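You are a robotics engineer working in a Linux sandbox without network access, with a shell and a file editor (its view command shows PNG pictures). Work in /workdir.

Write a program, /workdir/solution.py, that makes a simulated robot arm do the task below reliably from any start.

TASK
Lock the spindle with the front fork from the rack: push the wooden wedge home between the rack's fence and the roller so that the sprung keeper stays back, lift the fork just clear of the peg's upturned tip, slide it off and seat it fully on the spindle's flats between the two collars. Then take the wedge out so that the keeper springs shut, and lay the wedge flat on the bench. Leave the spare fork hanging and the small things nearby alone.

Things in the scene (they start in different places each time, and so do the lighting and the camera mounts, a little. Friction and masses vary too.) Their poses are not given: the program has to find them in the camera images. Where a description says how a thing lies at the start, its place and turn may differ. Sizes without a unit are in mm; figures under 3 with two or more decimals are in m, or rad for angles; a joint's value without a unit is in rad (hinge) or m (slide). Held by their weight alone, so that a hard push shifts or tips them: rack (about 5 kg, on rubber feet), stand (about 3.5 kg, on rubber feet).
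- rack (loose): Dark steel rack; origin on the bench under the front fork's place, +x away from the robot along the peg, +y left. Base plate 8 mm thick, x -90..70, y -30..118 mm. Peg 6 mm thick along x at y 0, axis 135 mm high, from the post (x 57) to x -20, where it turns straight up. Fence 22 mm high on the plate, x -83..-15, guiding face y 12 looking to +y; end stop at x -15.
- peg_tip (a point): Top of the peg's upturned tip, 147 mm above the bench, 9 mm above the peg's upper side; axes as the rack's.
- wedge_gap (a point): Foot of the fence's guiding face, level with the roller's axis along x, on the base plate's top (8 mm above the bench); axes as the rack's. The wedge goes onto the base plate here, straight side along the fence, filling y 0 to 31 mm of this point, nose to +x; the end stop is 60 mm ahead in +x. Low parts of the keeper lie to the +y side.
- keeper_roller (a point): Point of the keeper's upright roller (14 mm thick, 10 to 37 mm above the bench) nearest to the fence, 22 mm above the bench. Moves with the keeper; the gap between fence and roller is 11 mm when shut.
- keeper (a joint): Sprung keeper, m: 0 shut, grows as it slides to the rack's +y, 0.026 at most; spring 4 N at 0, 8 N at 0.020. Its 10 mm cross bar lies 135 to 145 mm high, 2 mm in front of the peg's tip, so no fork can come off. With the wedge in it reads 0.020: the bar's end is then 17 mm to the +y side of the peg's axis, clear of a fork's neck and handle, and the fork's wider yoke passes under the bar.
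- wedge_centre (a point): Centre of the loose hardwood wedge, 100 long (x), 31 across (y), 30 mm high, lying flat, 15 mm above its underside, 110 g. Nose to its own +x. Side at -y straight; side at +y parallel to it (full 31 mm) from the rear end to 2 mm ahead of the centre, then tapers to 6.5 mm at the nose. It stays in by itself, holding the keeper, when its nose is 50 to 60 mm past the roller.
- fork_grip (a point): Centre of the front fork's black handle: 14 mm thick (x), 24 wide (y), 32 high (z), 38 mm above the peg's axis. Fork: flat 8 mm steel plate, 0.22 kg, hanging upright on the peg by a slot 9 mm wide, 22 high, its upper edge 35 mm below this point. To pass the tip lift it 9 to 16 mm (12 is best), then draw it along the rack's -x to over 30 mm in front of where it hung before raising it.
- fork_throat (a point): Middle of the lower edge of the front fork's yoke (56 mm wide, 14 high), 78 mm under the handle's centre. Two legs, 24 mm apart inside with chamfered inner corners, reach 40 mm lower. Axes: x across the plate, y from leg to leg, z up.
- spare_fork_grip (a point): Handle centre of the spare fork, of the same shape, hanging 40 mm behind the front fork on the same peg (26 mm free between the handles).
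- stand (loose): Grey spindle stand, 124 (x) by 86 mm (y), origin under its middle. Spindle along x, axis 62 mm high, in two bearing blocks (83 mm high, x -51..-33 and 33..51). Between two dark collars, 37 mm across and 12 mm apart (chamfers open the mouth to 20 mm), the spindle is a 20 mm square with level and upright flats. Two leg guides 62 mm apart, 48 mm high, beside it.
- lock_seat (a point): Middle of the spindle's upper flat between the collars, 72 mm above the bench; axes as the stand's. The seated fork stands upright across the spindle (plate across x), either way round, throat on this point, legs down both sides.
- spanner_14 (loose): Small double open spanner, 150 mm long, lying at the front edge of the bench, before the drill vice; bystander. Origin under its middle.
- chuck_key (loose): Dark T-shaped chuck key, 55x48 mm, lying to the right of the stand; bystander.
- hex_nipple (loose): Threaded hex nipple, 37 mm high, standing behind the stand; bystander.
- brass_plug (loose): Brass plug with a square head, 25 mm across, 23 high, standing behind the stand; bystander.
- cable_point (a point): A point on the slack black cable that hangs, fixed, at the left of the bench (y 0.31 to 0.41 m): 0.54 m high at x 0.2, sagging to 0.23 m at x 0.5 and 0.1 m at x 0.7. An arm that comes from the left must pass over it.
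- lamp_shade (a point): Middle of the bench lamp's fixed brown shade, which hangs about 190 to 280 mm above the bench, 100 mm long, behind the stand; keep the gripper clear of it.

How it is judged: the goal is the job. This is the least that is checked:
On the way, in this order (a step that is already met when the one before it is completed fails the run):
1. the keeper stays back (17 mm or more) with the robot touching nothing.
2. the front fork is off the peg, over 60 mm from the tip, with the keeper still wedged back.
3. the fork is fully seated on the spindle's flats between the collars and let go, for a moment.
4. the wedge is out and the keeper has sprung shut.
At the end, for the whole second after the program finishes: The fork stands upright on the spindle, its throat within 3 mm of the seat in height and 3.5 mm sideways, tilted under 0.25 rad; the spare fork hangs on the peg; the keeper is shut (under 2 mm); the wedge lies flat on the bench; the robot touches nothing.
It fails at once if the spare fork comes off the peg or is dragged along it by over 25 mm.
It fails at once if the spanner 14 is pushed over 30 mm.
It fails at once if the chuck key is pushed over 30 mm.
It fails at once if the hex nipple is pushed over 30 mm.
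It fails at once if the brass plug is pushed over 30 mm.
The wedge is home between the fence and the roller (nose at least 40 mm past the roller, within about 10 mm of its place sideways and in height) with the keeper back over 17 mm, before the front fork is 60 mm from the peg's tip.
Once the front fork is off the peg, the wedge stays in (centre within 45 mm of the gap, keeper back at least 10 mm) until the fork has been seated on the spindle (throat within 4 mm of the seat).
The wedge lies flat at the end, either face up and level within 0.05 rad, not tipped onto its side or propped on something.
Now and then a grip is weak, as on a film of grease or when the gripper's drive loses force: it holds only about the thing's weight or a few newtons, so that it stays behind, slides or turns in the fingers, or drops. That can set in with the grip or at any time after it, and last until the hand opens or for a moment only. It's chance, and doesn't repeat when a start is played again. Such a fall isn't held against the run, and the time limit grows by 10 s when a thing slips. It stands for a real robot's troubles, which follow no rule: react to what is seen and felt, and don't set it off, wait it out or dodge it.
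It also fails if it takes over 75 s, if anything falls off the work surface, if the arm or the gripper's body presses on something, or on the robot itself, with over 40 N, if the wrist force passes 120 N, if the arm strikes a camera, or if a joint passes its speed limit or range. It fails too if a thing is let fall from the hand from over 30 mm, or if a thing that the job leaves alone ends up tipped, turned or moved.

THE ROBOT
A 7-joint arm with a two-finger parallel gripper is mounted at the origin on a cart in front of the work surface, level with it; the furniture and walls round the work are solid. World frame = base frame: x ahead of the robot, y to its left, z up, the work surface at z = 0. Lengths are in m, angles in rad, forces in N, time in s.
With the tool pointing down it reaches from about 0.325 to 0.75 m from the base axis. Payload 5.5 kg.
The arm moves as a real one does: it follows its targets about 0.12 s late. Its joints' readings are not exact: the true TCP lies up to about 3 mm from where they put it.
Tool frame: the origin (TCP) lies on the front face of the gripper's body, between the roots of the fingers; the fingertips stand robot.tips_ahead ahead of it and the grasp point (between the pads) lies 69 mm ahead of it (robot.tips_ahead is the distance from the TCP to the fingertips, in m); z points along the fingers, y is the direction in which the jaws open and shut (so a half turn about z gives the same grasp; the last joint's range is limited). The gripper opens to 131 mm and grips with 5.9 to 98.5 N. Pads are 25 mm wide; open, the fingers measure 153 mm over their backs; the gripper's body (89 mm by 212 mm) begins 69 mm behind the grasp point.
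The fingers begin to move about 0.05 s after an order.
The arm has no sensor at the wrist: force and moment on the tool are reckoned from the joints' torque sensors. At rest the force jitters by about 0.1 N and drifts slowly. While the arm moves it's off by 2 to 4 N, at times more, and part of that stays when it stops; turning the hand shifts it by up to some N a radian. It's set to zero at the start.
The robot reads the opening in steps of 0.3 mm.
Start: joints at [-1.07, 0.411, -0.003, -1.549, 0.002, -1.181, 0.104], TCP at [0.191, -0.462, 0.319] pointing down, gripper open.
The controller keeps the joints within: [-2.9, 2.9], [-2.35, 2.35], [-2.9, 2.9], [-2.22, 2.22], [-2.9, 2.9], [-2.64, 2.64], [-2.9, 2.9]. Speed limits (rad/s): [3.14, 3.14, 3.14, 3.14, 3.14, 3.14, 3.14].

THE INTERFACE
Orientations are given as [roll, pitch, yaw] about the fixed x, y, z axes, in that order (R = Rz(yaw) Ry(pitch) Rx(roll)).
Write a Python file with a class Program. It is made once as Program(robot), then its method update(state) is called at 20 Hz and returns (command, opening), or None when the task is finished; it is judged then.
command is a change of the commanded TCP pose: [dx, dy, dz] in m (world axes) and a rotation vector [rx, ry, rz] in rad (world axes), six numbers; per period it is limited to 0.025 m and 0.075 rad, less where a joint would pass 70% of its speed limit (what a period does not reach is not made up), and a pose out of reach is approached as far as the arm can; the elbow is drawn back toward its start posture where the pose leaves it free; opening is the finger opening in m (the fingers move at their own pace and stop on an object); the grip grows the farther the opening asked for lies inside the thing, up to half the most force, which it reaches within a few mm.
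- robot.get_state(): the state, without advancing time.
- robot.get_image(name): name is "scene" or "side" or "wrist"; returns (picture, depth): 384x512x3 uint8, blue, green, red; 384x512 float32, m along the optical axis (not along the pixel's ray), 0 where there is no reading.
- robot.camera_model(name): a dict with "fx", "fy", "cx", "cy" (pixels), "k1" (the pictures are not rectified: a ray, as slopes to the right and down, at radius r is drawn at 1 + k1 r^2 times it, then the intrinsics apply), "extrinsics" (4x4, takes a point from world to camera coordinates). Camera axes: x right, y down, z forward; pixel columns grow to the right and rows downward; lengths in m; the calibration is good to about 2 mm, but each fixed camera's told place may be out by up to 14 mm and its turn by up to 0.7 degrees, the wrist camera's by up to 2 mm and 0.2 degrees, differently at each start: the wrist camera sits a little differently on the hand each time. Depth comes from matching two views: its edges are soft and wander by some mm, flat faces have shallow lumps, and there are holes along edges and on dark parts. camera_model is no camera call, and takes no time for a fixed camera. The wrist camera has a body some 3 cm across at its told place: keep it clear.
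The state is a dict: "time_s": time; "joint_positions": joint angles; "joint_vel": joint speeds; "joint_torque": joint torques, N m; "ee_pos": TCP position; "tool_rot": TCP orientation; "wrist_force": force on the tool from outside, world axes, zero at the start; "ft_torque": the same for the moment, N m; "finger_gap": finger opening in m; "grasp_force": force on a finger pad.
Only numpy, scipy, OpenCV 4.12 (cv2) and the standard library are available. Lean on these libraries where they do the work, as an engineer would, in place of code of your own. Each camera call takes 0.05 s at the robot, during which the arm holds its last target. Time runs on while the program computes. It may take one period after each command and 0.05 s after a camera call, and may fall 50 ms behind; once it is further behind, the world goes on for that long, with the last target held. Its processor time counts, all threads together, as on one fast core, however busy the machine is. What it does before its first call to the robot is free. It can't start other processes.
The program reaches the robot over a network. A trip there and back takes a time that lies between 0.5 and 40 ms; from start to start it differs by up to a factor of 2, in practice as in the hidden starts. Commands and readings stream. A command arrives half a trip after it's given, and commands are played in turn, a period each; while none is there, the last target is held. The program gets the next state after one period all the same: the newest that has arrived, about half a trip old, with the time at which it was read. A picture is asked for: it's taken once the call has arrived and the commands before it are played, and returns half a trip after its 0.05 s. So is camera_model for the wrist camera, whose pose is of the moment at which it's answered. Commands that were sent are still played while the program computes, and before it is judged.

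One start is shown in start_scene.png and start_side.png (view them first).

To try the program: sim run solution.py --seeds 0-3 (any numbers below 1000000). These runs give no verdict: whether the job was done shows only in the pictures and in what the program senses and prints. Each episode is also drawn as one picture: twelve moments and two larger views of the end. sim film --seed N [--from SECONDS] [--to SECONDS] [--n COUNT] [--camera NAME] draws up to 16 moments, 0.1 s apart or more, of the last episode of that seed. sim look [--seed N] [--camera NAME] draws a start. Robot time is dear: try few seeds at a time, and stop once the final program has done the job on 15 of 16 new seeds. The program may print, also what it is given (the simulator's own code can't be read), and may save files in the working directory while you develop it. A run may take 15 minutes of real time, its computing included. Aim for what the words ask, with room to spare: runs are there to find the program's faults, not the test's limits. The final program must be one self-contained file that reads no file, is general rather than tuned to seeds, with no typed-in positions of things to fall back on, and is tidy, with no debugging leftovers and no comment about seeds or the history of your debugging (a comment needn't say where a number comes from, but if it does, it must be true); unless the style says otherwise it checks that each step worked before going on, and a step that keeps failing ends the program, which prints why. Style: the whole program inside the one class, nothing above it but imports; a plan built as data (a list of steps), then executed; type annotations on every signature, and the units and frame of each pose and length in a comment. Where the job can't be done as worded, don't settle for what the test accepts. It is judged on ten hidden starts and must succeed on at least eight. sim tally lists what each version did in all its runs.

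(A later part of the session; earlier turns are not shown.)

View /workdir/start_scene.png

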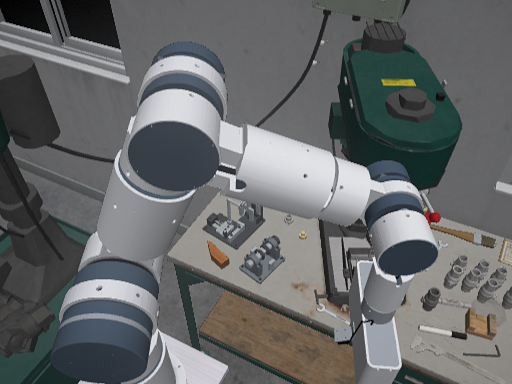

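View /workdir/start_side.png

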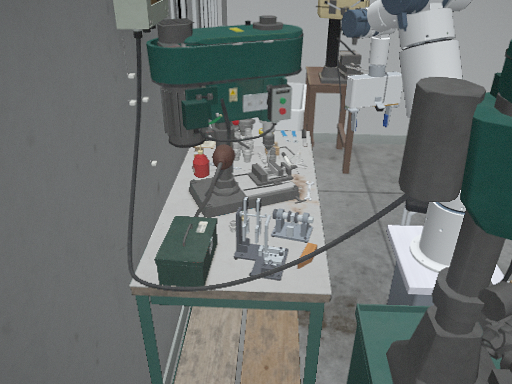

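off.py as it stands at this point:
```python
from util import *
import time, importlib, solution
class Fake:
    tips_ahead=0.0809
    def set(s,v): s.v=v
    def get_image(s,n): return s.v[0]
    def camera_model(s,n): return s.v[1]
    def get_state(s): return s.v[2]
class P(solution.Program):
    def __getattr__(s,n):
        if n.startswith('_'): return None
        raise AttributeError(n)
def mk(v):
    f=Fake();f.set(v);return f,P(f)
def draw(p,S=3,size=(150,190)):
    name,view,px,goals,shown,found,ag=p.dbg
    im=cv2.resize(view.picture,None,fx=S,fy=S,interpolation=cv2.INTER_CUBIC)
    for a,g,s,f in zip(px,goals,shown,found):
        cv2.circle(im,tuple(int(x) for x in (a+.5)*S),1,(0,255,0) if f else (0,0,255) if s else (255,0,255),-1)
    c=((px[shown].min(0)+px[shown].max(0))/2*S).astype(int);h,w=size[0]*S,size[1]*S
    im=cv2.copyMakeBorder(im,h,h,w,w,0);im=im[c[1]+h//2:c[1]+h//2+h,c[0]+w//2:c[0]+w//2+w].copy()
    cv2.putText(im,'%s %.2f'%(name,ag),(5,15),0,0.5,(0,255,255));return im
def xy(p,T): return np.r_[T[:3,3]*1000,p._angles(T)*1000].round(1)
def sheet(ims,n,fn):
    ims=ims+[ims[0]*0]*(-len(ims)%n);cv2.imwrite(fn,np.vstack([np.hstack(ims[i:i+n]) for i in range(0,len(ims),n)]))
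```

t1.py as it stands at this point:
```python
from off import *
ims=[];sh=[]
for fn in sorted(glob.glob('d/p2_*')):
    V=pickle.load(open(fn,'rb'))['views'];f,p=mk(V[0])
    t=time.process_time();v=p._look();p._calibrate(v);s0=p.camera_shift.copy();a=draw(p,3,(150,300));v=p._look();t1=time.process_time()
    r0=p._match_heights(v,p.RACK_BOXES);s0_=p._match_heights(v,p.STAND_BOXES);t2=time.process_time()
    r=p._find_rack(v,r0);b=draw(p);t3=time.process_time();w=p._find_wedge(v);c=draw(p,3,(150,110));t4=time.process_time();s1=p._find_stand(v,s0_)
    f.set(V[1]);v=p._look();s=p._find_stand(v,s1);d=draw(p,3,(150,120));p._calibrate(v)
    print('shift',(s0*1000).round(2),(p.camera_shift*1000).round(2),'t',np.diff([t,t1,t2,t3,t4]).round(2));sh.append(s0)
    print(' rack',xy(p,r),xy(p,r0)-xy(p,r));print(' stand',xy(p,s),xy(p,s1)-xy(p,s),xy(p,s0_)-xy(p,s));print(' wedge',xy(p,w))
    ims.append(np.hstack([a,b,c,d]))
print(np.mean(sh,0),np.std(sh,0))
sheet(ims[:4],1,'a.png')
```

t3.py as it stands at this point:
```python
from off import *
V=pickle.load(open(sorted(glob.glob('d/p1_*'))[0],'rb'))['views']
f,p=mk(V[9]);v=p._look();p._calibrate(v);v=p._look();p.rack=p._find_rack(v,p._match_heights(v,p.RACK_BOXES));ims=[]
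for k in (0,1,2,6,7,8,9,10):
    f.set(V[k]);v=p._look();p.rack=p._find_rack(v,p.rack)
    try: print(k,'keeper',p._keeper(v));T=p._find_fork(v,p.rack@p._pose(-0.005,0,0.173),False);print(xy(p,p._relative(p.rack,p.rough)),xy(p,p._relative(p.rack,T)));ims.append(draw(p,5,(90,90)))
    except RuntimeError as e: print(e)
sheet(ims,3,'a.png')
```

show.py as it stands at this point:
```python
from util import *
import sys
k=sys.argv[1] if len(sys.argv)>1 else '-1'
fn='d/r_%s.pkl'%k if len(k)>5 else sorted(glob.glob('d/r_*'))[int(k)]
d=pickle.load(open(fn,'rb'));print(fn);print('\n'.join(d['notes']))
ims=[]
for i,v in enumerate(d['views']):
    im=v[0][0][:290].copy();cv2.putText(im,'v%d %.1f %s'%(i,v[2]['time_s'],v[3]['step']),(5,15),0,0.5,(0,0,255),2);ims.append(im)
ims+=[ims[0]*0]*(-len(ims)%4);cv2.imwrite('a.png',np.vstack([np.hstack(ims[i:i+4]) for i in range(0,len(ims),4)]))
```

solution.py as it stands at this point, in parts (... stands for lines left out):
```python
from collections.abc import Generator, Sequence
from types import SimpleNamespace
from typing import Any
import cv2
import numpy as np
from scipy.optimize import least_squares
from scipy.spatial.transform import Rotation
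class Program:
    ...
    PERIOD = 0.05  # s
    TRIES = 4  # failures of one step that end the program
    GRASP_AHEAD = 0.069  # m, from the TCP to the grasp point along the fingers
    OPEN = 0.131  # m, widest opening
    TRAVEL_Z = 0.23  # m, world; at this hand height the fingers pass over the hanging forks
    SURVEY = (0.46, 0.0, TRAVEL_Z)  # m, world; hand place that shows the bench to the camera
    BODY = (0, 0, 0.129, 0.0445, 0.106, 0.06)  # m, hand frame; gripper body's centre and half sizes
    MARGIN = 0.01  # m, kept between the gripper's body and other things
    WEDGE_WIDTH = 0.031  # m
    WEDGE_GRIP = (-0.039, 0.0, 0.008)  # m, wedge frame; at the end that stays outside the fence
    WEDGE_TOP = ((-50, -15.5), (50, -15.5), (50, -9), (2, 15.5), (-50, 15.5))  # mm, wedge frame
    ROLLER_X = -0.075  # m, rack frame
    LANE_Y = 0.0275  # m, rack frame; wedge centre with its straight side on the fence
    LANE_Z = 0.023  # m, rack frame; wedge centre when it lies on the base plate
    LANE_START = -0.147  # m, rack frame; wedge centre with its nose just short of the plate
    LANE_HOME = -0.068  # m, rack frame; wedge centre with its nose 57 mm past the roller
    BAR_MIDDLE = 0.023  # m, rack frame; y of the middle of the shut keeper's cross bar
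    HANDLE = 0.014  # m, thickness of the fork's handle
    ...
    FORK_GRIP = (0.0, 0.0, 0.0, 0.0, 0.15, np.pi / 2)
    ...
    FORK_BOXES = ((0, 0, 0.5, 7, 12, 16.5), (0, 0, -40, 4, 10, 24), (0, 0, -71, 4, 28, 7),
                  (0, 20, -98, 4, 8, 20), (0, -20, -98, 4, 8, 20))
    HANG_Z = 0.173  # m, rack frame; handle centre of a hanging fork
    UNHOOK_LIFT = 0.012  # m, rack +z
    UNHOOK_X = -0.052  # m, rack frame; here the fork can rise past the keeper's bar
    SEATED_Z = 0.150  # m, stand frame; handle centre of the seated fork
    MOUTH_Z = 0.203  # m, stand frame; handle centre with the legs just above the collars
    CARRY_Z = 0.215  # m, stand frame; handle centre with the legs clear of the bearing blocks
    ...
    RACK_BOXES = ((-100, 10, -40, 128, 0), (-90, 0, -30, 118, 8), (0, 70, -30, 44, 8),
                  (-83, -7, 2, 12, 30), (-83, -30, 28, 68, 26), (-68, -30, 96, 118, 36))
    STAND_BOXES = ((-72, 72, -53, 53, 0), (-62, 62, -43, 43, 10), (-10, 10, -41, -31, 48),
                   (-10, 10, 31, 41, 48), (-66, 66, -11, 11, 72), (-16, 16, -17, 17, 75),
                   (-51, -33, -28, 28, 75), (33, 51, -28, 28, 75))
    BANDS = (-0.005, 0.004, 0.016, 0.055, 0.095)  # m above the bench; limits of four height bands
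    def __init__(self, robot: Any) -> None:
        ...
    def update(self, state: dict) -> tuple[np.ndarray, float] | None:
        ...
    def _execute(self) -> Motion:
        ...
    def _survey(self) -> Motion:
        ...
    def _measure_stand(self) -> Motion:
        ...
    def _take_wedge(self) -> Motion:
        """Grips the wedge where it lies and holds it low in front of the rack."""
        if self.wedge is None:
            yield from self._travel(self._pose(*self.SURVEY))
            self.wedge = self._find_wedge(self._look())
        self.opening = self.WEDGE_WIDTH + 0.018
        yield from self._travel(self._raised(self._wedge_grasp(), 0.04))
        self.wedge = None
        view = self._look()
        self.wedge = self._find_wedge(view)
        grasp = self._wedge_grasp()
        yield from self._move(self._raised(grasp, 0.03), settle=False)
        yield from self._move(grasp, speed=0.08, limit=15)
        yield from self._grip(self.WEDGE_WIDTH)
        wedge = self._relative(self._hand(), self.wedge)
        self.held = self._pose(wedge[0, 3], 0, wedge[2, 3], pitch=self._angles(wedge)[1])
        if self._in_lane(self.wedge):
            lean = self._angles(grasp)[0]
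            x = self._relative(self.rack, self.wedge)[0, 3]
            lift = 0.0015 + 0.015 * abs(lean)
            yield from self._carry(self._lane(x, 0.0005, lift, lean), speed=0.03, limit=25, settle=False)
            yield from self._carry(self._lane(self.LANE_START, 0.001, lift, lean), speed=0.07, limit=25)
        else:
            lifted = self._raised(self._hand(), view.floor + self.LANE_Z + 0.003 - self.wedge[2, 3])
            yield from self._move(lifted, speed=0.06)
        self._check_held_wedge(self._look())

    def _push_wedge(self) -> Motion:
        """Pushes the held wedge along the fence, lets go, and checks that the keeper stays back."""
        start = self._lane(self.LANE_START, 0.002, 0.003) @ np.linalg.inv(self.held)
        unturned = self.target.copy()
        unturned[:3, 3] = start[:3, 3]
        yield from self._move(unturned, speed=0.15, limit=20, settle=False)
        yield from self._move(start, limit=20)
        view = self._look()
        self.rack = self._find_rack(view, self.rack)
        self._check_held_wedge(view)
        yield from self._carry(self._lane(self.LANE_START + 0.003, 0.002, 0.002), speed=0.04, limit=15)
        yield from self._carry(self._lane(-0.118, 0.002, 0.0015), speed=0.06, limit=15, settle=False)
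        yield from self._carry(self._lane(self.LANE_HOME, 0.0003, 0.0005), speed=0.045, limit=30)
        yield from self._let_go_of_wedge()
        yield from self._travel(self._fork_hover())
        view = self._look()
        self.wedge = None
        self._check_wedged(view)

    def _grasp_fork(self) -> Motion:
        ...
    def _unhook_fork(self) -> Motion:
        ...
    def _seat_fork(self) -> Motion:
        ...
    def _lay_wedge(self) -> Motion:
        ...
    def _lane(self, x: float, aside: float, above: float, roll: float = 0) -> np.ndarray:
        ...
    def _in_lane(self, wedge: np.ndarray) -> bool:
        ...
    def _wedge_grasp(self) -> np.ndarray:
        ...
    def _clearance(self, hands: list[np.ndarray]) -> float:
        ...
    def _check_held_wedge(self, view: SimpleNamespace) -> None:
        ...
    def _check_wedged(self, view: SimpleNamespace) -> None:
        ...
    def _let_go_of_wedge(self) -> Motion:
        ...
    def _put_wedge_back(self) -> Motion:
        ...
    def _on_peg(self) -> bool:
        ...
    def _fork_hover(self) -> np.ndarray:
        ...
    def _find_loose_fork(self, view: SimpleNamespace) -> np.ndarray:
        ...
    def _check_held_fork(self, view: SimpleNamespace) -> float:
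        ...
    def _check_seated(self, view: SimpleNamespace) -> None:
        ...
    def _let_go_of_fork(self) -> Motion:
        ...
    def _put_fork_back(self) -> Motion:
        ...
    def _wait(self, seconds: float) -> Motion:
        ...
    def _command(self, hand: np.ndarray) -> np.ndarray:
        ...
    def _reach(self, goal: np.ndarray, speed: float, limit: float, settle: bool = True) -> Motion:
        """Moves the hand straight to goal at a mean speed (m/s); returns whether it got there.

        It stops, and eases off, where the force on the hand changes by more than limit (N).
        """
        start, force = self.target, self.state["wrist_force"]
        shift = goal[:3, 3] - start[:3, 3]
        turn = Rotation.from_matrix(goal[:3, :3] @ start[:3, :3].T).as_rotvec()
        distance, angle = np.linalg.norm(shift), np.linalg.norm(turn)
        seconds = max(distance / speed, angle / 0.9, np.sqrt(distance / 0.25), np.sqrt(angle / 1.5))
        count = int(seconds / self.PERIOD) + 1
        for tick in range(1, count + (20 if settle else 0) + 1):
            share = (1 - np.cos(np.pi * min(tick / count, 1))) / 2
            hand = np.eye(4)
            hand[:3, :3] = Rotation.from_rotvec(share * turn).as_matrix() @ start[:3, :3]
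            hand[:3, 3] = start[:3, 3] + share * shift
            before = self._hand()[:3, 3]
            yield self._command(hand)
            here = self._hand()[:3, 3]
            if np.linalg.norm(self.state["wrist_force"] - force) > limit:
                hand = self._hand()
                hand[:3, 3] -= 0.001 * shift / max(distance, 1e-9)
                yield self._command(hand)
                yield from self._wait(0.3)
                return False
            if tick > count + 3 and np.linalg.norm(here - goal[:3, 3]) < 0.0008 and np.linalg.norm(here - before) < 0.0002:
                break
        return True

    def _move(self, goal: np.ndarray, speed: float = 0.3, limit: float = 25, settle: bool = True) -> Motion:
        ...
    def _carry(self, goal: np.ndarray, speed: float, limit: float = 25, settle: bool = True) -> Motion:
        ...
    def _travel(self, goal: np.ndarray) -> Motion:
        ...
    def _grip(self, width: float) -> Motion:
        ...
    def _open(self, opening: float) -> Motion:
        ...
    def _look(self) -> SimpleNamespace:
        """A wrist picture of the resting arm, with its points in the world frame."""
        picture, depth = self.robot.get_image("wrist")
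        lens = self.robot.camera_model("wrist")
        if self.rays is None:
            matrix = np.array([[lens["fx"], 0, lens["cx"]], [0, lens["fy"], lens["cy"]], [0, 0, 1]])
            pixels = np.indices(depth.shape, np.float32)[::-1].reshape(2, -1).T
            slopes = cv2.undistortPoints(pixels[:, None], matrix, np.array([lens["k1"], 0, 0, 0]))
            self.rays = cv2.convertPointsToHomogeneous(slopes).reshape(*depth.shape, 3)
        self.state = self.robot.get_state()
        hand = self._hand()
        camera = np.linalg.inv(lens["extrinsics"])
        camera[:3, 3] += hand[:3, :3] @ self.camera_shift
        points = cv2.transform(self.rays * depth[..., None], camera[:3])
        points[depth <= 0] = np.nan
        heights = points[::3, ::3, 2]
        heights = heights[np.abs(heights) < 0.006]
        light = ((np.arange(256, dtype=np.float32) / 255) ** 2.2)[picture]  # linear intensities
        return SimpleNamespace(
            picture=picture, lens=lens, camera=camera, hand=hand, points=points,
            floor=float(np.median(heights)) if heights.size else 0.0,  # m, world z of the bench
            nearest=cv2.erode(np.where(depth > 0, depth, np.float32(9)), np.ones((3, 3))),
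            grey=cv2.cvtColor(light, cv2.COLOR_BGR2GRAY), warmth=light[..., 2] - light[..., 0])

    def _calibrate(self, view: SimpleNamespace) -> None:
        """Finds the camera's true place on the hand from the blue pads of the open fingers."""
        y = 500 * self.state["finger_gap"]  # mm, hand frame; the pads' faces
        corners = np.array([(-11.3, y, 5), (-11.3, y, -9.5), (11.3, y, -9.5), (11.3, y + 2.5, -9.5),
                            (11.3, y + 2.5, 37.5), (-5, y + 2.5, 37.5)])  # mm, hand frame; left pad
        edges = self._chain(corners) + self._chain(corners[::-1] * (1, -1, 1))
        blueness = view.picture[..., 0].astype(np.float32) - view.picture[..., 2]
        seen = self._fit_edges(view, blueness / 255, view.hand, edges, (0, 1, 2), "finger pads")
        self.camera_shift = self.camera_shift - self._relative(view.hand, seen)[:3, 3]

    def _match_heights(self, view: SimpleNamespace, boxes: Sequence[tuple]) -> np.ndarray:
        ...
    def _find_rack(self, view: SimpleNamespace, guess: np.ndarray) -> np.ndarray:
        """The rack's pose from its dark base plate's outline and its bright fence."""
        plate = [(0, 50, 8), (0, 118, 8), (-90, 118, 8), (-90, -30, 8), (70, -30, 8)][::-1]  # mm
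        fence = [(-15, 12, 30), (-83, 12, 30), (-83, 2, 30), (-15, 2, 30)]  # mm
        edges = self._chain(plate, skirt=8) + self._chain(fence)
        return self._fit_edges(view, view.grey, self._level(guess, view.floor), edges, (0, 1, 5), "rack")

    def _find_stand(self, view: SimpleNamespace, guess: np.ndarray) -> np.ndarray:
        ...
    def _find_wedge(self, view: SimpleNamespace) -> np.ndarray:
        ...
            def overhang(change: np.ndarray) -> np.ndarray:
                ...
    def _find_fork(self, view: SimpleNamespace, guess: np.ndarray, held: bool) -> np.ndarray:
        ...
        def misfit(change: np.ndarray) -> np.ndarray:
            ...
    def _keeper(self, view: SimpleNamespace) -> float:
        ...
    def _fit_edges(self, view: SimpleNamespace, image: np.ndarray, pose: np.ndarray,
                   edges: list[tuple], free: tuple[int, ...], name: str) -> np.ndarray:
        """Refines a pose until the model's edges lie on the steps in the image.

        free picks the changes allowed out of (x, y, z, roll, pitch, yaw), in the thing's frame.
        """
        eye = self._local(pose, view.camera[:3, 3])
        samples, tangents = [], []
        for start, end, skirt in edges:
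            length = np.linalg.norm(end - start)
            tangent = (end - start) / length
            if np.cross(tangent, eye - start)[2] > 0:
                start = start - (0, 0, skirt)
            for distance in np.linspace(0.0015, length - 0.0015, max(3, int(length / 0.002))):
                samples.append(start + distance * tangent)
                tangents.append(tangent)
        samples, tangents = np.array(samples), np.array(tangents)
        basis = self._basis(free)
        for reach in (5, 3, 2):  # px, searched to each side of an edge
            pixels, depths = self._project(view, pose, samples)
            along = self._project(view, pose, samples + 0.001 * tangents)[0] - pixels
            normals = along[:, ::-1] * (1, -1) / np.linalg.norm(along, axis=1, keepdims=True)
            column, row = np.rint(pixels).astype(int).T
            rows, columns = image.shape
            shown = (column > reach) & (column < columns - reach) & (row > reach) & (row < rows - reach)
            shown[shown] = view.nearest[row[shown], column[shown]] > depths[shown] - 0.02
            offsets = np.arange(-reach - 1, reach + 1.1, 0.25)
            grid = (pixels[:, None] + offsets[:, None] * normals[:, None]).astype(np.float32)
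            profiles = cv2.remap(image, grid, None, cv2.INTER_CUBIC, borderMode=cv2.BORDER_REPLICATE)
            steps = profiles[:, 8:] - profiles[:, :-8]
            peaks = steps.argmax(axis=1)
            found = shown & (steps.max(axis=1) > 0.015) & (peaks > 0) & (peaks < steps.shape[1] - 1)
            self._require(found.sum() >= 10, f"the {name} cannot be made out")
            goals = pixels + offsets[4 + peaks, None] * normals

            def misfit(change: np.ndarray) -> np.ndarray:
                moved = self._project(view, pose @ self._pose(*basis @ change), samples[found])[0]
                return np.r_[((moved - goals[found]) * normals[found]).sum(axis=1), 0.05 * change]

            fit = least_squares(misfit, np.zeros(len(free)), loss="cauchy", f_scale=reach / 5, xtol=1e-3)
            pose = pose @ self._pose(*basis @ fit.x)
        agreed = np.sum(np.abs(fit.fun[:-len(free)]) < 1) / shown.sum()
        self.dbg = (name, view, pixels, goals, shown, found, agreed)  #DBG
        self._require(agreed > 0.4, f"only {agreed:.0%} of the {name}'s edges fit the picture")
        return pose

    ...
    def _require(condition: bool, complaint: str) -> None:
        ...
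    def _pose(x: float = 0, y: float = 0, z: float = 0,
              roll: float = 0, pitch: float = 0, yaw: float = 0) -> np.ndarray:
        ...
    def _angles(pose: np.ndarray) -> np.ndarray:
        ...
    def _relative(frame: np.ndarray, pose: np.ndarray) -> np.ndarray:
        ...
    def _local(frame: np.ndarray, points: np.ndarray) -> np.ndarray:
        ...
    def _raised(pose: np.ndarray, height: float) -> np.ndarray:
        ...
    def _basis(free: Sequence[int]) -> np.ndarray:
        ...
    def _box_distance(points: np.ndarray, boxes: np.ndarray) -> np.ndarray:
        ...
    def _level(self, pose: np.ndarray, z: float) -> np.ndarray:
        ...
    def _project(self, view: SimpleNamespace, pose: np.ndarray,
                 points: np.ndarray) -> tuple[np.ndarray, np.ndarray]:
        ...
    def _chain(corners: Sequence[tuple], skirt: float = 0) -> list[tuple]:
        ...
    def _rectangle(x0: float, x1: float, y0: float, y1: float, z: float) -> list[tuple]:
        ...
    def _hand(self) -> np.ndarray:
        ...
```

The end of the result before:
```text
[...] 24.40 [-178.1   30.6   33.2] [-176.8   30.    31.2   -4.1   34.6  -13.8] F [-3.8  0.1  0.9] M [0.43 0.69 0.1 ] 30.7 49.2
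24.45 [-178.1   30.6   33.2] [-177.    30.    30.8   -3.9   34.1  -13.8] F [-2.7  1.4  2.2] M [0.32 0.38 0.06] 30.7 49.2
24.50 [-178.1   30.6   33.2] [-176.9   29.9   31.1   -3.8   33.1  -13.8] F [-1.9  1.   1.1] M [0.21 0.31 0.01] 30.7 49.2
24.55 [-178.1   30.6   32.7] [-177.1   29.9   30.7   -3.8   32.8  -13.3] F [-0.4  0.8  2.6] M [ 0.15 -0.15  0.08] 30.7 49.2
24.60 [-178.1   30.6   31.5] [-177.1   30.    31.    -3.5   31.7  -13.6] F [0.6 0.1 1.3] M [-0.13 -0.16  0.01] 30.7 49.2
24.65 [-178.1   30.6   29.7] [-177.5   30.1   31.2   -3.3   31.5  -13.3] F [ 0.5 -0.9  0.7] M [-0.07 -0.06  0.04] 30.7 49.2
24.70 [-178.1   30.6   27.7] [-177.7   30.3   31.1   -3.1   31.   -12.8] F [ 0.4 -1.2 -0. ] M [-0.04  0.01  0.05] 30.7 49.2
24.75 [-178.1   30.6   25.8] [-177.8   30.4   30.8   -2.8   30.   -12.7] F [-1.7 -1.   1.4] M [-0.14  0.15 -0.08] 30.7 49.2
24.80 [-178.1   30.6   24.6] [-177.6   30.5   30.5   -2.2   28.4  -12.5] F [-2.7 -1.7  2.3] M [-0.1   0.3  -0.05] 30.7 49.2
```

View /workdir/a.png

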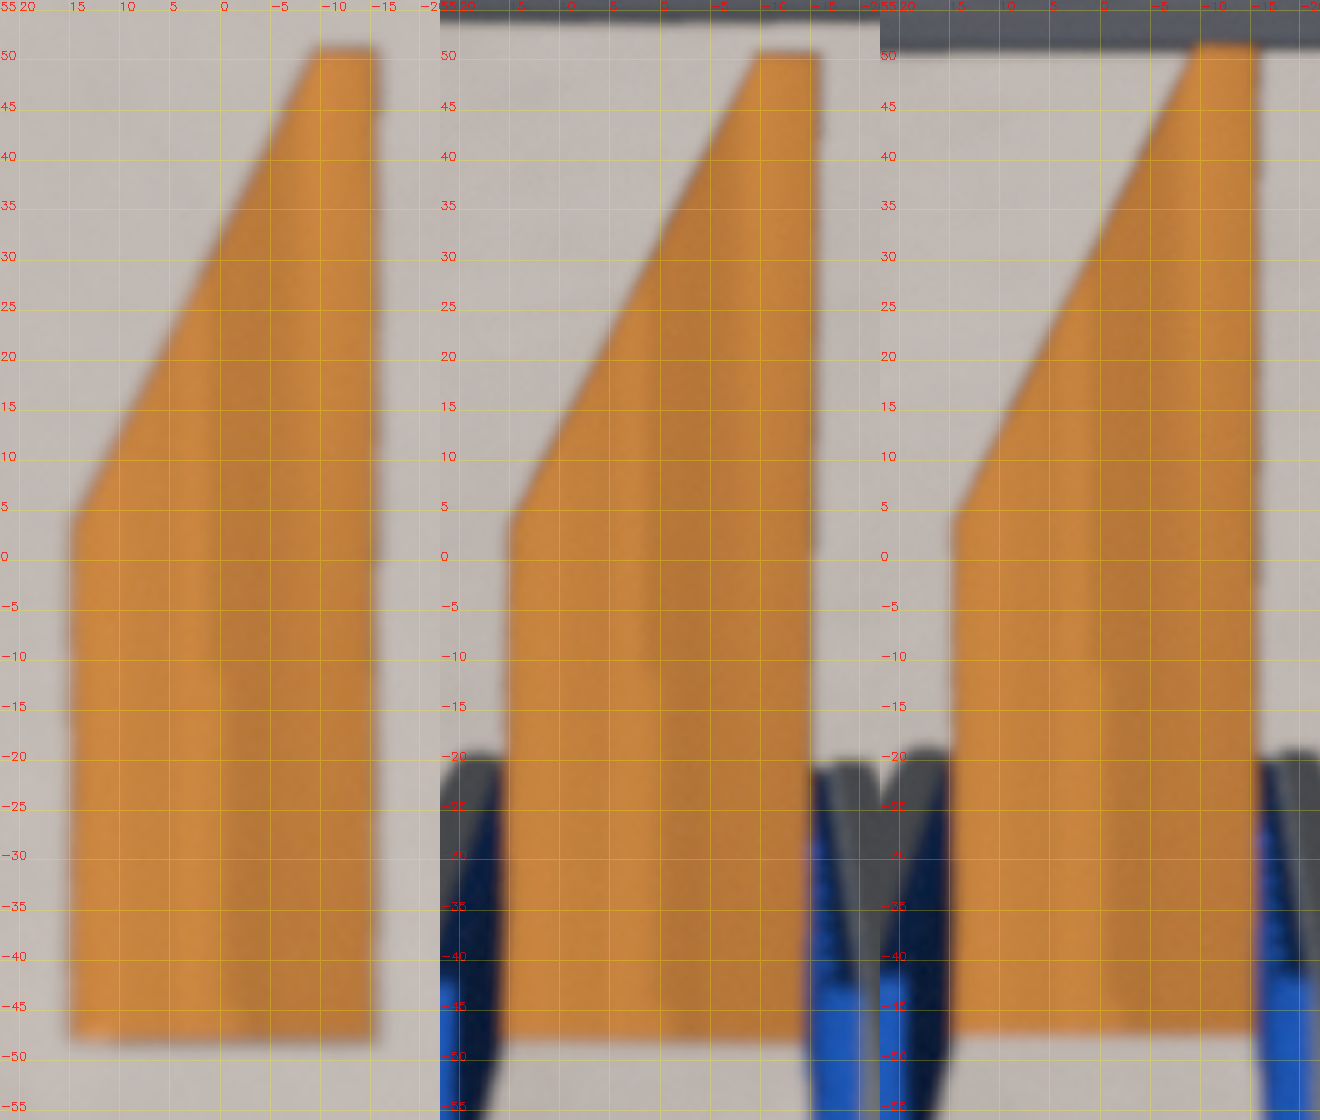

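```bash
cd /workdir; python3 - <<'E'
s=open('solution.py').read()
def rep(a,b,n=1):
    global s
    assert s.count(a)>=1,a
    s=s.replace(a,b)
rep("        light = ((np.arange(256, dtype=np.float32) / 255) ** 2.2)[picture]  # linear intensities\n","        light = picture.astype(np.float32) / 255\n")
rep("""        blueness = view.picture[..., 0].astype(np.float32) - view.picture[..., 2]
        seen = self._fit_edges(view, blueness / 255,""","""        seen = self._fit_edges(view, -view.warmth,""")
rep("""                moved = self._project(view, pose @ self._pose(*basis @ change), samples[found])[0]
                return np.r_[((moved - goals[found]) * normals[found]).sum(axis=1), 0.05 * change]

            fit = least_squares(misfit, np.zeros(len(free)), loss="cauchy", f_scale=reach / 5, xtol=1e-3)
            pose = pose @ self._pose(*basis @ fit.x)
        agreed = np.sum(np.abs(fit.fun[:-len(free)]) < 1) / shown.sum()
""","""                bleed = change[-1]  # px, by which all bright areas look too small
                moved = self._project(view, pose @ self._pose(*basis @ change[:-1]), samples[found])[0]
                gaps = ((moved - goals[found]) * normals[found]).sum(axis=1) + bleed
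                return np.r_[gaps, 0.05 * change[:-1], bleed]

            fit = least_squares(misfit, np.zeros(len(free) + 1), loss="cauchy", f_scale=reach / 3, xtol=1e-3)
            pose = pose @ self._pose(*basis @ fit.x[:-1])
        agreed = np.sum(np.abs(fit.fun[:found.sum()]) < 1) / shown.sum()
        self.bleed = fit.x[-1]  #DBG
""")
rep("steps.max(axis=1) > 0.015","steps.max(axis=1) > 0.02")
rep("seconds = max(distance / speed, angle / 0.9, np.sqrt(distance / 0.25), np.sqrt(angle / 1.5))","seconds = max(distance / speed, angle / 1.1) + min(0.35, 100 * distance + 20 * angle)")
rep("""        yield from self._carry(self._lane(self.LANE_START + 0.003, 0.002, 0.002), speed=0.04, limit=15)
        yield from self._carry(self._lane(-0.118, 0.002, 0.0015), speed=0.06, limit=15, settle=False)
        yield from self._carry(self._lane(self.LANE_HOME, 0.0003, 0.0005), speed=0.045, limit=30)
""","""        # The wrist bends under the push; 5 mm of height keeps the nose off the base plate.
        yield from self._carry(self._lane(self.LANE_START + 0.003, 0.002, 0.005), speed=0.04, limit=15)
        yield from self._carry(self._lane(-0.122, 0.002, 0.005), speed=0.05, limit=18, settle=False)
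        yield from self._carry(self._lane(self.LANE_HOME, 0.0005, 0.005), speed=0.04, limit=32, settle=False)
        yield from self._carry(self._lane(self.LANE_HOME, 0.0003, 0.0005), speed=0.03, limit=32)
""")
rep("self._lane(self.LANE_START, 0.002, 0.003) @","self._lane(self.LANE_START, 0.002, 0.005) @")
rep("self.LANE_Z + 0.003 - self.wedge","self.LANE_Z + 0.005 - self.wedge")
rep("lift = 0.0015 + 0.015","lift = 0.003 + 0.015")
open('solution.py','w').write(s)
E
cat > t5.py <<'E'
from off import *
d=pickle.load(open(sorted(glob.glob('d/r_*'))[-1],'rb'));ims=[]
for k in range(3,15):
    V=d['views'][k];f,p=mk(V);p.camera_shift=V[3]['shift'];v=p._look();T=p._find_wedge(v);a=(p.dbg[-1],p.bleed)
    r=p._find_rack(v,V[3]['rack'])
    print(k,xy(p,p._relative(v.hand,T)),np.round(a,2),xy(p,r),np.round((p.dbg[-1],p.bleed),2))
E
python3 t5.py; python3 t1.py | grep -v wedge; python3 t3.py
```

```text
3 [ 39.2   0.1 -47.5  -1.2  -1.9  -4. ] [1.   0.75] [ 615.6   41.4    0.6    0.     0.  -157.3] [ 0.97 -1.12]
4 [40.1 -0.1 -7.9 -4.   3.  -0.3] [1.  0.8] [ 615.5   41.3    0.5    0.     0.  -156.3] [ 0.95 -1.25]
5 [ 40.   -0.3  -8.  -11.2   1.7  -0.3] [1.   0.77] [ 614.6   41.6    0.9    0.     0.  -155.9] [ 0.94 -1.25]
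6 [ 43.6  -0.6 -46.6  -2.7 -20.1   1.7] [1.   0.63] [ 614.7   41.6    0.7    0.     0.  -157.1] [ 0.91 -1.04]
7 [ 40.1  -0.2  -7.8  -3.4 -19.1  -1.7] [1.   0.73] [ 614.4   42.     0.5    0.     0.  -155. ] [ 0.94 -1.26]
8 [ 40.1  -0.2  -7.8  -4.9 -19.7  -1.3] [1.   0.72] [ 614.6   41.9    0.7    0.     0.  -156.1] [ 0.94 -1.24]
9 [ 38.1  -0.3 -54.4  -2.6  -3.5 -11.3] [1.   0.67] [ 614.2   41.8    0.5    0.     0.  -157.1] [ 0.96 -1.1 ]
10 [40.1 -0.2 -7.6 -2.1 -4.4 -0.2] [1.   0.74] [ 614.4   41.9    0.6    0.     0.  -155.3] [ 0.94 -1.26]
11 [40.  -0.1 -7.6  2.7 -4.1 -0.2] [1.   0.76] [ 614.2   41.9    0.5    0.     0.  -155.8] [ 0.94 -1.26]
12 [ 43.6  -1.2 -46.7  -5.4 -25.7   3.8] [1.   0.63] [ 615.    41.9    0.6    0.     0.  -154.7] [ 0.94 -0.91]
13 [ 40.1  -0.1  -7.7  -3.8 -26.2   2.5] [1.   0.72] [ 614.3   41.7    0.6    0.     0.  -157.5] [ 0.94 -1.25]
14 [ 40.1  -0.1  -7.8  -4.3 -25.6   2.3] [1.   0.74] [ 614.5   41.9    0.6    0.     0.  -156.1] [ 0.94 -1.26]
shift [-0.52  1.19 -1.17] [-0.63  1.02 -1.28] t [0.06 0.38 0.02 0.03]
 rack [611.5  49.5  -0.6   0.    0.   -7.4] [ 1.6 -0.8  0.   0.   0.   7.4]
 stand [ 514.8 -149.8   -0.5    0.     0.   269.9] [ 0.2  1.3 -0.1  0.   0.  -5. ] [ -0.7   0.5  -0.1   0.    0.  -29.9]
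shift [-0.79  1.18  1.16] [-0.78  1.04  1.12] t [0.04 0.36 0.02 0.02]
 rack [ 617.7   -1.5    1.7    0.     0.  -157.8] [  0.4  -0.1   0.    0.    0.  -22.2]
 stand [ 511.2 -126.6    1.3    0.     0.   -76.7] [ 0.9  2.5  0.4  0.   0.  -5.2] [ 1.9  2.   0.4  0.   0.  16.7]
shift [0.96 1.38 0.16] [ 0.97  1.29 -0.05] t [0.03 0.36 0.02 0.02]
 rack [ 615.8   42.1    0.8    0.     0.  -156.9] [ -0.8  -1.3   0.    0.    0.  -23.1]
 stand [512.  -89.2   0.6   0.    0.   74.6] [ 0.4  1.8  0.2  0.   0.  -1.4] [  1.    1.    0.2   0.    0.  -14.6]
shift [-1.93  1.77  0.3 ] [-2.02  1.59  0.25] t [0.04 0.36 0.02 0.03]
 rack [624.6  11.4   1.8   0.    0.  -98.8] [ -0.7  -0.7   0.    0.    0.  -21.2]
 stand [ 527.  -135.7    1.2    0.     0.   202. ] [ 0.4  2.2  0.6  0.   0.  -5.8] [  0.9   2.4   0.6   0.    0.  -22. ]
shift [-0.38  0.64 -0.9 ] [-0.32  0.55 -0.88] t [0.04 0.38 0.02 0.02]
 rack [ 629.    52.3   -0.8    0.     0.  -112.8] [ 0.8  0.   0.   0.   0.  -7.2]
 stand [ 519.7 -183.8   -0.8    0.     0.    30.8] [ 0.6  0.8  0.   0.   0.  -7.9] [ -0.9   2.1   0.    0.    0.  -30.8]
shift [-0.42  1.76 -1.79] [-0.47  1.68 -1.88] t [0.04 0.37 0.02 0.02]
 rack [618.7  33.1  -0.5   0.    0.  -70. ] [ 1.5 -0.9  0.   0.   0.  10. ]
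 stand [ 514.2 -129.8   -0.4    0.     0.   168.7] [ 0.4  1.7 -0.1  0.   0.  -5.2] [ 1.   3.  -0.1  0.   0.  11.3]
shift [-0.06  0.52 -0.62] [ 0.11  0.43 -0.87] t [0.04 0.37 0.02 0.02]
 rack [608.2  44.    0.5   0.    0.   51.5] [1.4 1.3 0.  0.  0.  8.5]
 stand [ 460.  -161.1    0.3    0.     0.   -52.5] [ 0.4  1.4  0.2  0.   0.  -7.5] [-0.4  2.4  0.2  0.   0.  -7.5]
shift [-0.75  2.01 -0.79] [-0.78  1.97 -0.82] t [0.04 0.36 0.02 0.02]
 rack [585.5   3.4   1.3   0.    0.   49.8] [-0.6  0.9  0.   0.   0.  10.2]
 stand [ 493.3 -172.2    0.9    0.     0.   165.8] [ 0.9  1.6  0.4  0.   0.  -5.8] [ 1.6  2.5  0.4  0.   0.  14.2]
shift [ 0.6  -0.11  0.79] [ 0.58 -0.14  0.6 ] t [0.04 0.38 0.02 0.02]
 rack [ 610.6   28.1   -0.3    0.     0.  -136.2] [ -2.8  -1.7   0.    0.    0.  -43.8]
 stand [ 519.4 -166.9   -0.2    0.     0.   256.3] [ 0.5  1.4 -0.1  0.   0.  -7.9] [ 1.4  1.3 -0.1  0.   0.  43.7]
shift [0.86 1.78 0.58] [0.83 1.73 0.43] t [0.04 0.37 0.02 0.03]
 rack [ 570.9   26.     0.7    0.     0.  -175.6] [-0.4 -0.2  0.   0.   0.  -4.4]
 stand [ 460.  -131.5    0.4    0.     0.   168.6] [ 0.4  1.5  0.3  0.   0.  -3.3] [ 2.5  1.3  0.3  0.   0.  11.4]
[-0.0002  0.0012 -0.0002] [0.0008 0.0006 0.0009]
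0 keeper -2.327767478521592e-06
[ -1.6   2.5 173.2 -21.1  -2.9  40.3] [ -1.5   0.4 173.2   8.    0.6  -3.4]
1 keeper 0.00015285179130382354
[ -14.6   -0.4  172.2   17.3 -125.1  -45.2] [ -12.6   -2.   172.6   37.8 -170.4   11.2]
2 keeper 0.000685107559225847
the fork cannot be made out
6 keeper 0.00046259495580089
[ -2.8  -1.9 173.2  17.8 -18.8  34.9] [ -1.8   0.3 173.3   1.2  -9.3   6.6]
7 keeper 0.0021908382086707756
[ -1.4  -1.2 173.5   3.7   9.  -51.4] [ -1.8  -0.  173.5   4.   -1.7  -9.9]
the keeper's bar is not in view
9 keeper 0.0006658126608183358
[ -1.2   2.3 173.  -10.8  -2.2 -14.7] [ -1.7   0.5 173.   -2.   -3.   -5. ]
10 keeper 0.0005187625903371913
[ -1.    2.4 173.2 -12.9   3.  -11.3] [ -1.5   0.8 173.2 -10.4  -1.3  -5.5]
```

```bash
cd /workdir; python3 - <<'E'
s=open('solution.py').read()
s=s.replace("plate = [(0, 50, 8), (0, 118, 8), (-90, 118, 8), (-90, -30, 8), (70, -30, 8)][::-1]  # mm","plate = [(69, -29.3, 8), (-89.3, -29.3, 8), (-89.3, 117.3, 8), (-0.7, 117.3, 8), (-0.7, 50, 8)]  # mm")
open('solution.py','w').write(s)
E
python3 t5.py | cut -c60-; python3 mkdbg.py; sim run dbg.py --seeds 2; python3 show.py
```

View /workdir/a.png

```text
   41.3    0.6    0.     0.  -158.6] [ 0.91 -0.81]
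   0.5    0.     0.  -157.3] [ 0.92 -0.98]
   41.5    0.9    0.     0.  -156.3] [ 0.88 -0.87]
   41.4    0.7    0.     0.  -157.8] [ 0.89 -0.66]
   41.8    0.5    0.     0.  -155.9] [ 0.88 -0.91]
   41.8    0.7    0.     0.  -156.4] [ 0.88 -0.91]
   41.7    0.5    0.     0.  -157.6] [ 0.88 -0.85]
.8    0.6    0.     0.  -155.8] [ 0.88 -0.97]
.8    0.5    0.     0.  -155.8] [ 0.88 -0.96]
    41.9    0.6    0.     0.  -155.6] [ 0.81 -0.07]
8   41.6    0.6    0.     0.  -157.8] [ 0.88 -0.89]
9   41.8    0.6    0.     0.  -156.5] [ 0.87 -0.93]
seed 2: ran (63.46 s, 0.85 s of it while the program computed)
  peaks (forces smoothed over 0.04 s; joint_speed as a share of its limit): {'wrist_N': 27.44, 'joint_speed': 0.45}
  printed:
    25.8 s: 'grasp fork' failed: only 34% of the fork's edges fit the picture
    37.1 s: 'seat fork' failed: the hand met over 15 N of resistance
    Done after 62.1 s.
    log 1799222208426
seed 2 drawn, picture: /workdir/pics/film_15_2.png
1 run
d/r_1799222208426.pkl
0.0 STEP survey
3.3   v0 finger pads 460.5 -4.6 235.6 -0.3 -13.7 -0.8 ag 0.83 | rack 460.5 -4.6 235.6 -0.3 -13.7 -0.8 | stand 460.5 -4.6 235.6 -0.3 -13.7 -0.8 | hand -1.0 -1.4 -0.2 -0.0 0.0 -0.0
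3.4   v1 rack 615.8 41.1 1.1 0.0 0.0 -158.4 ag 0.94 | rack 615.8 41.1 1.1 0.0 0.0 -158.4 | stand 615.8 41.1 1.1 0.0 0.0 -158.4 | hand 151.0 44.6 -236.7 -1.8 13.6 -157.4
3.4   v1 stand 512.6 -88.1 1.1 0.0 0.0 72.8 ag 0.98 | rack -81.5 -143.9 0.0 0.0 0.0 231.1 | stand 512.6 -88.1 1.1 0.0 0.0 72.8 | hand 48.0 -84.7 -235.3 1.4 13.7 73.7
3.4   v1 wedge 441.9 78.2 15.2 18.2 3.5 1050.6 ag 1.00 | rack -177.6 9.1 14.0 18.2 3.5 1208.9 | stand -58.4 170.9 14.0 18.2 3.5 977.8 | hand -22.7 81.4 -220.3 30.3 10.0 1051.6
4.0 STEP measure stand
7.2   v2 stand 512.7 -87.4 0.8 0.0 0.0 72.1 ag 0.95 | rack -81.5 -143.2 -0.3 0.0 0.0 230.5 | stand 0.2 0.7 -0.3 0.0 0.0 -0.7 | hand 24.7 -0.8 -158.2 150.9 -0.4 -1572.1
7.2 STEP pick up wedge
10.8   v3 wedge 441.2 78.6 15.4 -10.3 -0.7 1050.6 ag 1.00 | rack -178.3 9.5 14.3 -10.3 -0.7 1209.0 | stand -59.3 170.7 14.6 -10.3 -0.7 978.5 | hand 39.0 0.6 -47.5 -9.6 -0.7 -0.4
13.5   v4 wedge 440.2 78.8 28.5 -2.5 -0.6 1043.8 ag 1.00 | rack -179.4 9.5 27.3 -2.5 -0.6 1202.2 | stand -60.4 171.0 27.6 -2.5 -0.6 971.7 | hand 38.7 -0.3 -7.7 -3.8 -0.3 -7.1
13.5 STEP push wedge home
16.3   v5 rack 614.3 41.5 1.1 0.0 0.0 -156.2 ag 0.88 | rack -1.5 0.1 -0.0 0.0 0.0 2.1 | stand 110.6 121.2 0.3 0.0 0.0 -228.3 | hand 184.1 -30.7 -35.4 0.6 -1.1 -5.1
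16.3   v5 wedge 475.1 93.2 28.9 -13.5 2.5 -158.7 ag 1.00 | rack -145.5 29.5 27.8 -13.5 2.5 -2.4 | stand -24.5 182.9 28.0 -13.5 2.5 -230.8 | hand 38.7 -0.5 -7.8 -12.9 1.4 -7.5
25.2   v6 rack 616.6 43.3 0.3 0.0 0.0 -155.3 ag 0.78 | rack 2.0 2.2 -0.8 0.0 0.0 0.9 | stand 113.0 122.9 -0.5 0.0 0.0 -227.4 | hand 36.9 -2.2 -227.9 151.2 -0.1 -1570.7
25.2   v6 wedge 553.8 83.1 23.0 -10.8 -13.3 -149.6 ag 0.65 | rack -68.3 29.6 22.7 -10.8 -13.3 5.8 | stand 53.2 167.1 22.2 -10.8 -13.3 -221.7 | hand 62.8 66.1 -201.0 140.5 -14.1 -1567.0
25.2   keeper 21.1
25.2 STEP grasp fork
25.8 STEP grasp fork
26.2   v8 fork 616.1 43.2 173.6 0.8 -6.0 -187.2 ag 0.96 | rack -0.5 -0.2 173.3 0.8 -6.0 -31.9 | stand 112.5 122.8 172.8 0.8 -6.0 -259.3 | hand 8.3 0.4 -56.0 151.2 -1.1 -1603.5
26.2   v8 rack 616.8 43.2 0.3 0.0 0.0 -154.0 ag 0.80 | rack 0.1 -0.1 0.0 0.0 0.0 1.3 | stand 113.2 122.8 -0.5 0.0 0.0 -226.1 | hand 34.4 -0.3 -227.3 150.6 -0.1 -1569.8
26.2   v8 wedge 553.8 82.9 22.9 -17.8 -13.1 -149.5 ag 0.62 | rack -68.3 29.5 22.5 -17.8 -13.1 4.5 | stand 53.3 166.9 22.0 -17.8 -13.1 -221.6 | hand 60.2 68.0 -200.6 132.8 -13.8 -1567.3
26.2   keeper 20.4
28.5 STEP unhook fork
29.6   v9 fork 616.1 43.7 185.7 5.6 0.4 -153.9 ag 0.94 | rack -0.7 0.4 185.3 5.6 0.4 0.1 | stand 112.5 123.3 184.8 5.6 0.4 -226.0 | hand 0.2 -0.1 0.5 155.4 0.0 -1570.8
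30.9 STEP seat fork
33.7   v10 fork 512.0 -87.5 215.6 0.9 1.2 72.5 ag 0.92 | rack -83.5 -145.3 215.3 0.9 1.2 226.5 | stand -0.8 -0.1 214.8 0.9 1.2 0.4 | hand 0.0 -0.1 0.7 156.8 0.0 -1570.8
38.9 STEP grasp fork
39.7   v11 fork 512.5 -87.7 151.2 1.7 0.1 71.0 ag 0.88 | rack -82.9 -145.4 150.8 1.7 0.1 225.0 | stand -0.2 -0.3 150.3 1.7 0.1 -1.1 | hand 11.4 -0.0 -78.8 152.1 0.6 -1572.2
42.2 STEP unhook fork
42.2 STEP seat fork
43.7   v12 fork 512.4 -87.4 215.3 4.0 0.7 72.1 ag 0.92 | rack -83.1 -145.1 214.9 4.0 0.7 226.2 | stand -0.4 0.0 214.4 4.0 0.7 0.0 | hand 0.1 -0.1 -0.0 153.5 0.0 -1570.8
47.2   v13 fork 512.7 -87.5 151.1 -2.4 -0.3 73.2 ag 0.92 | rack -82.7 -145.1 150.7 -2.4 -0.3 227.3 | stand -0.0 -0.1 150.2 -2.4 -0.3 1.1 | hand 0.2 -0.1 -0.1 153.3 0.0 -1570.8
48.7   v14 fork 512.4 -87.9 151.1 -4.5 0.1 68.7 ag 0.92 | rack -83.0 -145.6 150.8 -4.5 0.1 222.7 | stand -0.4 -0.5 150.3 -4.5 0.1 -3.4 | hand 7.0 -0.3 -48.4 149.5 0.0 -1574.1
48.7 STEP take wedge out
53.0   v15 wedge 550.7 80.4 24.0 0.3 -5.0 -150.2 ag 1.00 | rack -70.9 26.6 23.7 0.3 -5.0 3.9 | stand 50.0 164.6 23.2 0.3 -5.0 -222.3 | hand 36.6 -3.0 -46.5 0.6 -5.8 -1.0
57.0   v16 wedge 475.1 93.9 25.6 -7.9 5.2 -155.7 ag 1.00 | rack -147.8 28.4 25.2 -7.9 5.2 -1.7 | stand -24.5 183.6 24.7 -7.9 5.2 -227.8 | hand 39.3 -0.3 -7.2 -7.7 -3.9 -2.3
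57.0 STEP lay wedge down
62.1   v17 wedge 476.9 91.9 15.1 -16.6 -5.7 -148.2 ag 1.00 | rack -145.6 26.7 14.8 -16.6 -5.7 5.8 | stand -22.8 181.4 14.3 -16.6 -5.7 -220.3 | hand -25.2 6.3 -215.0 -16.3 -6.4 3.5
62.1   keeper -1.2
```

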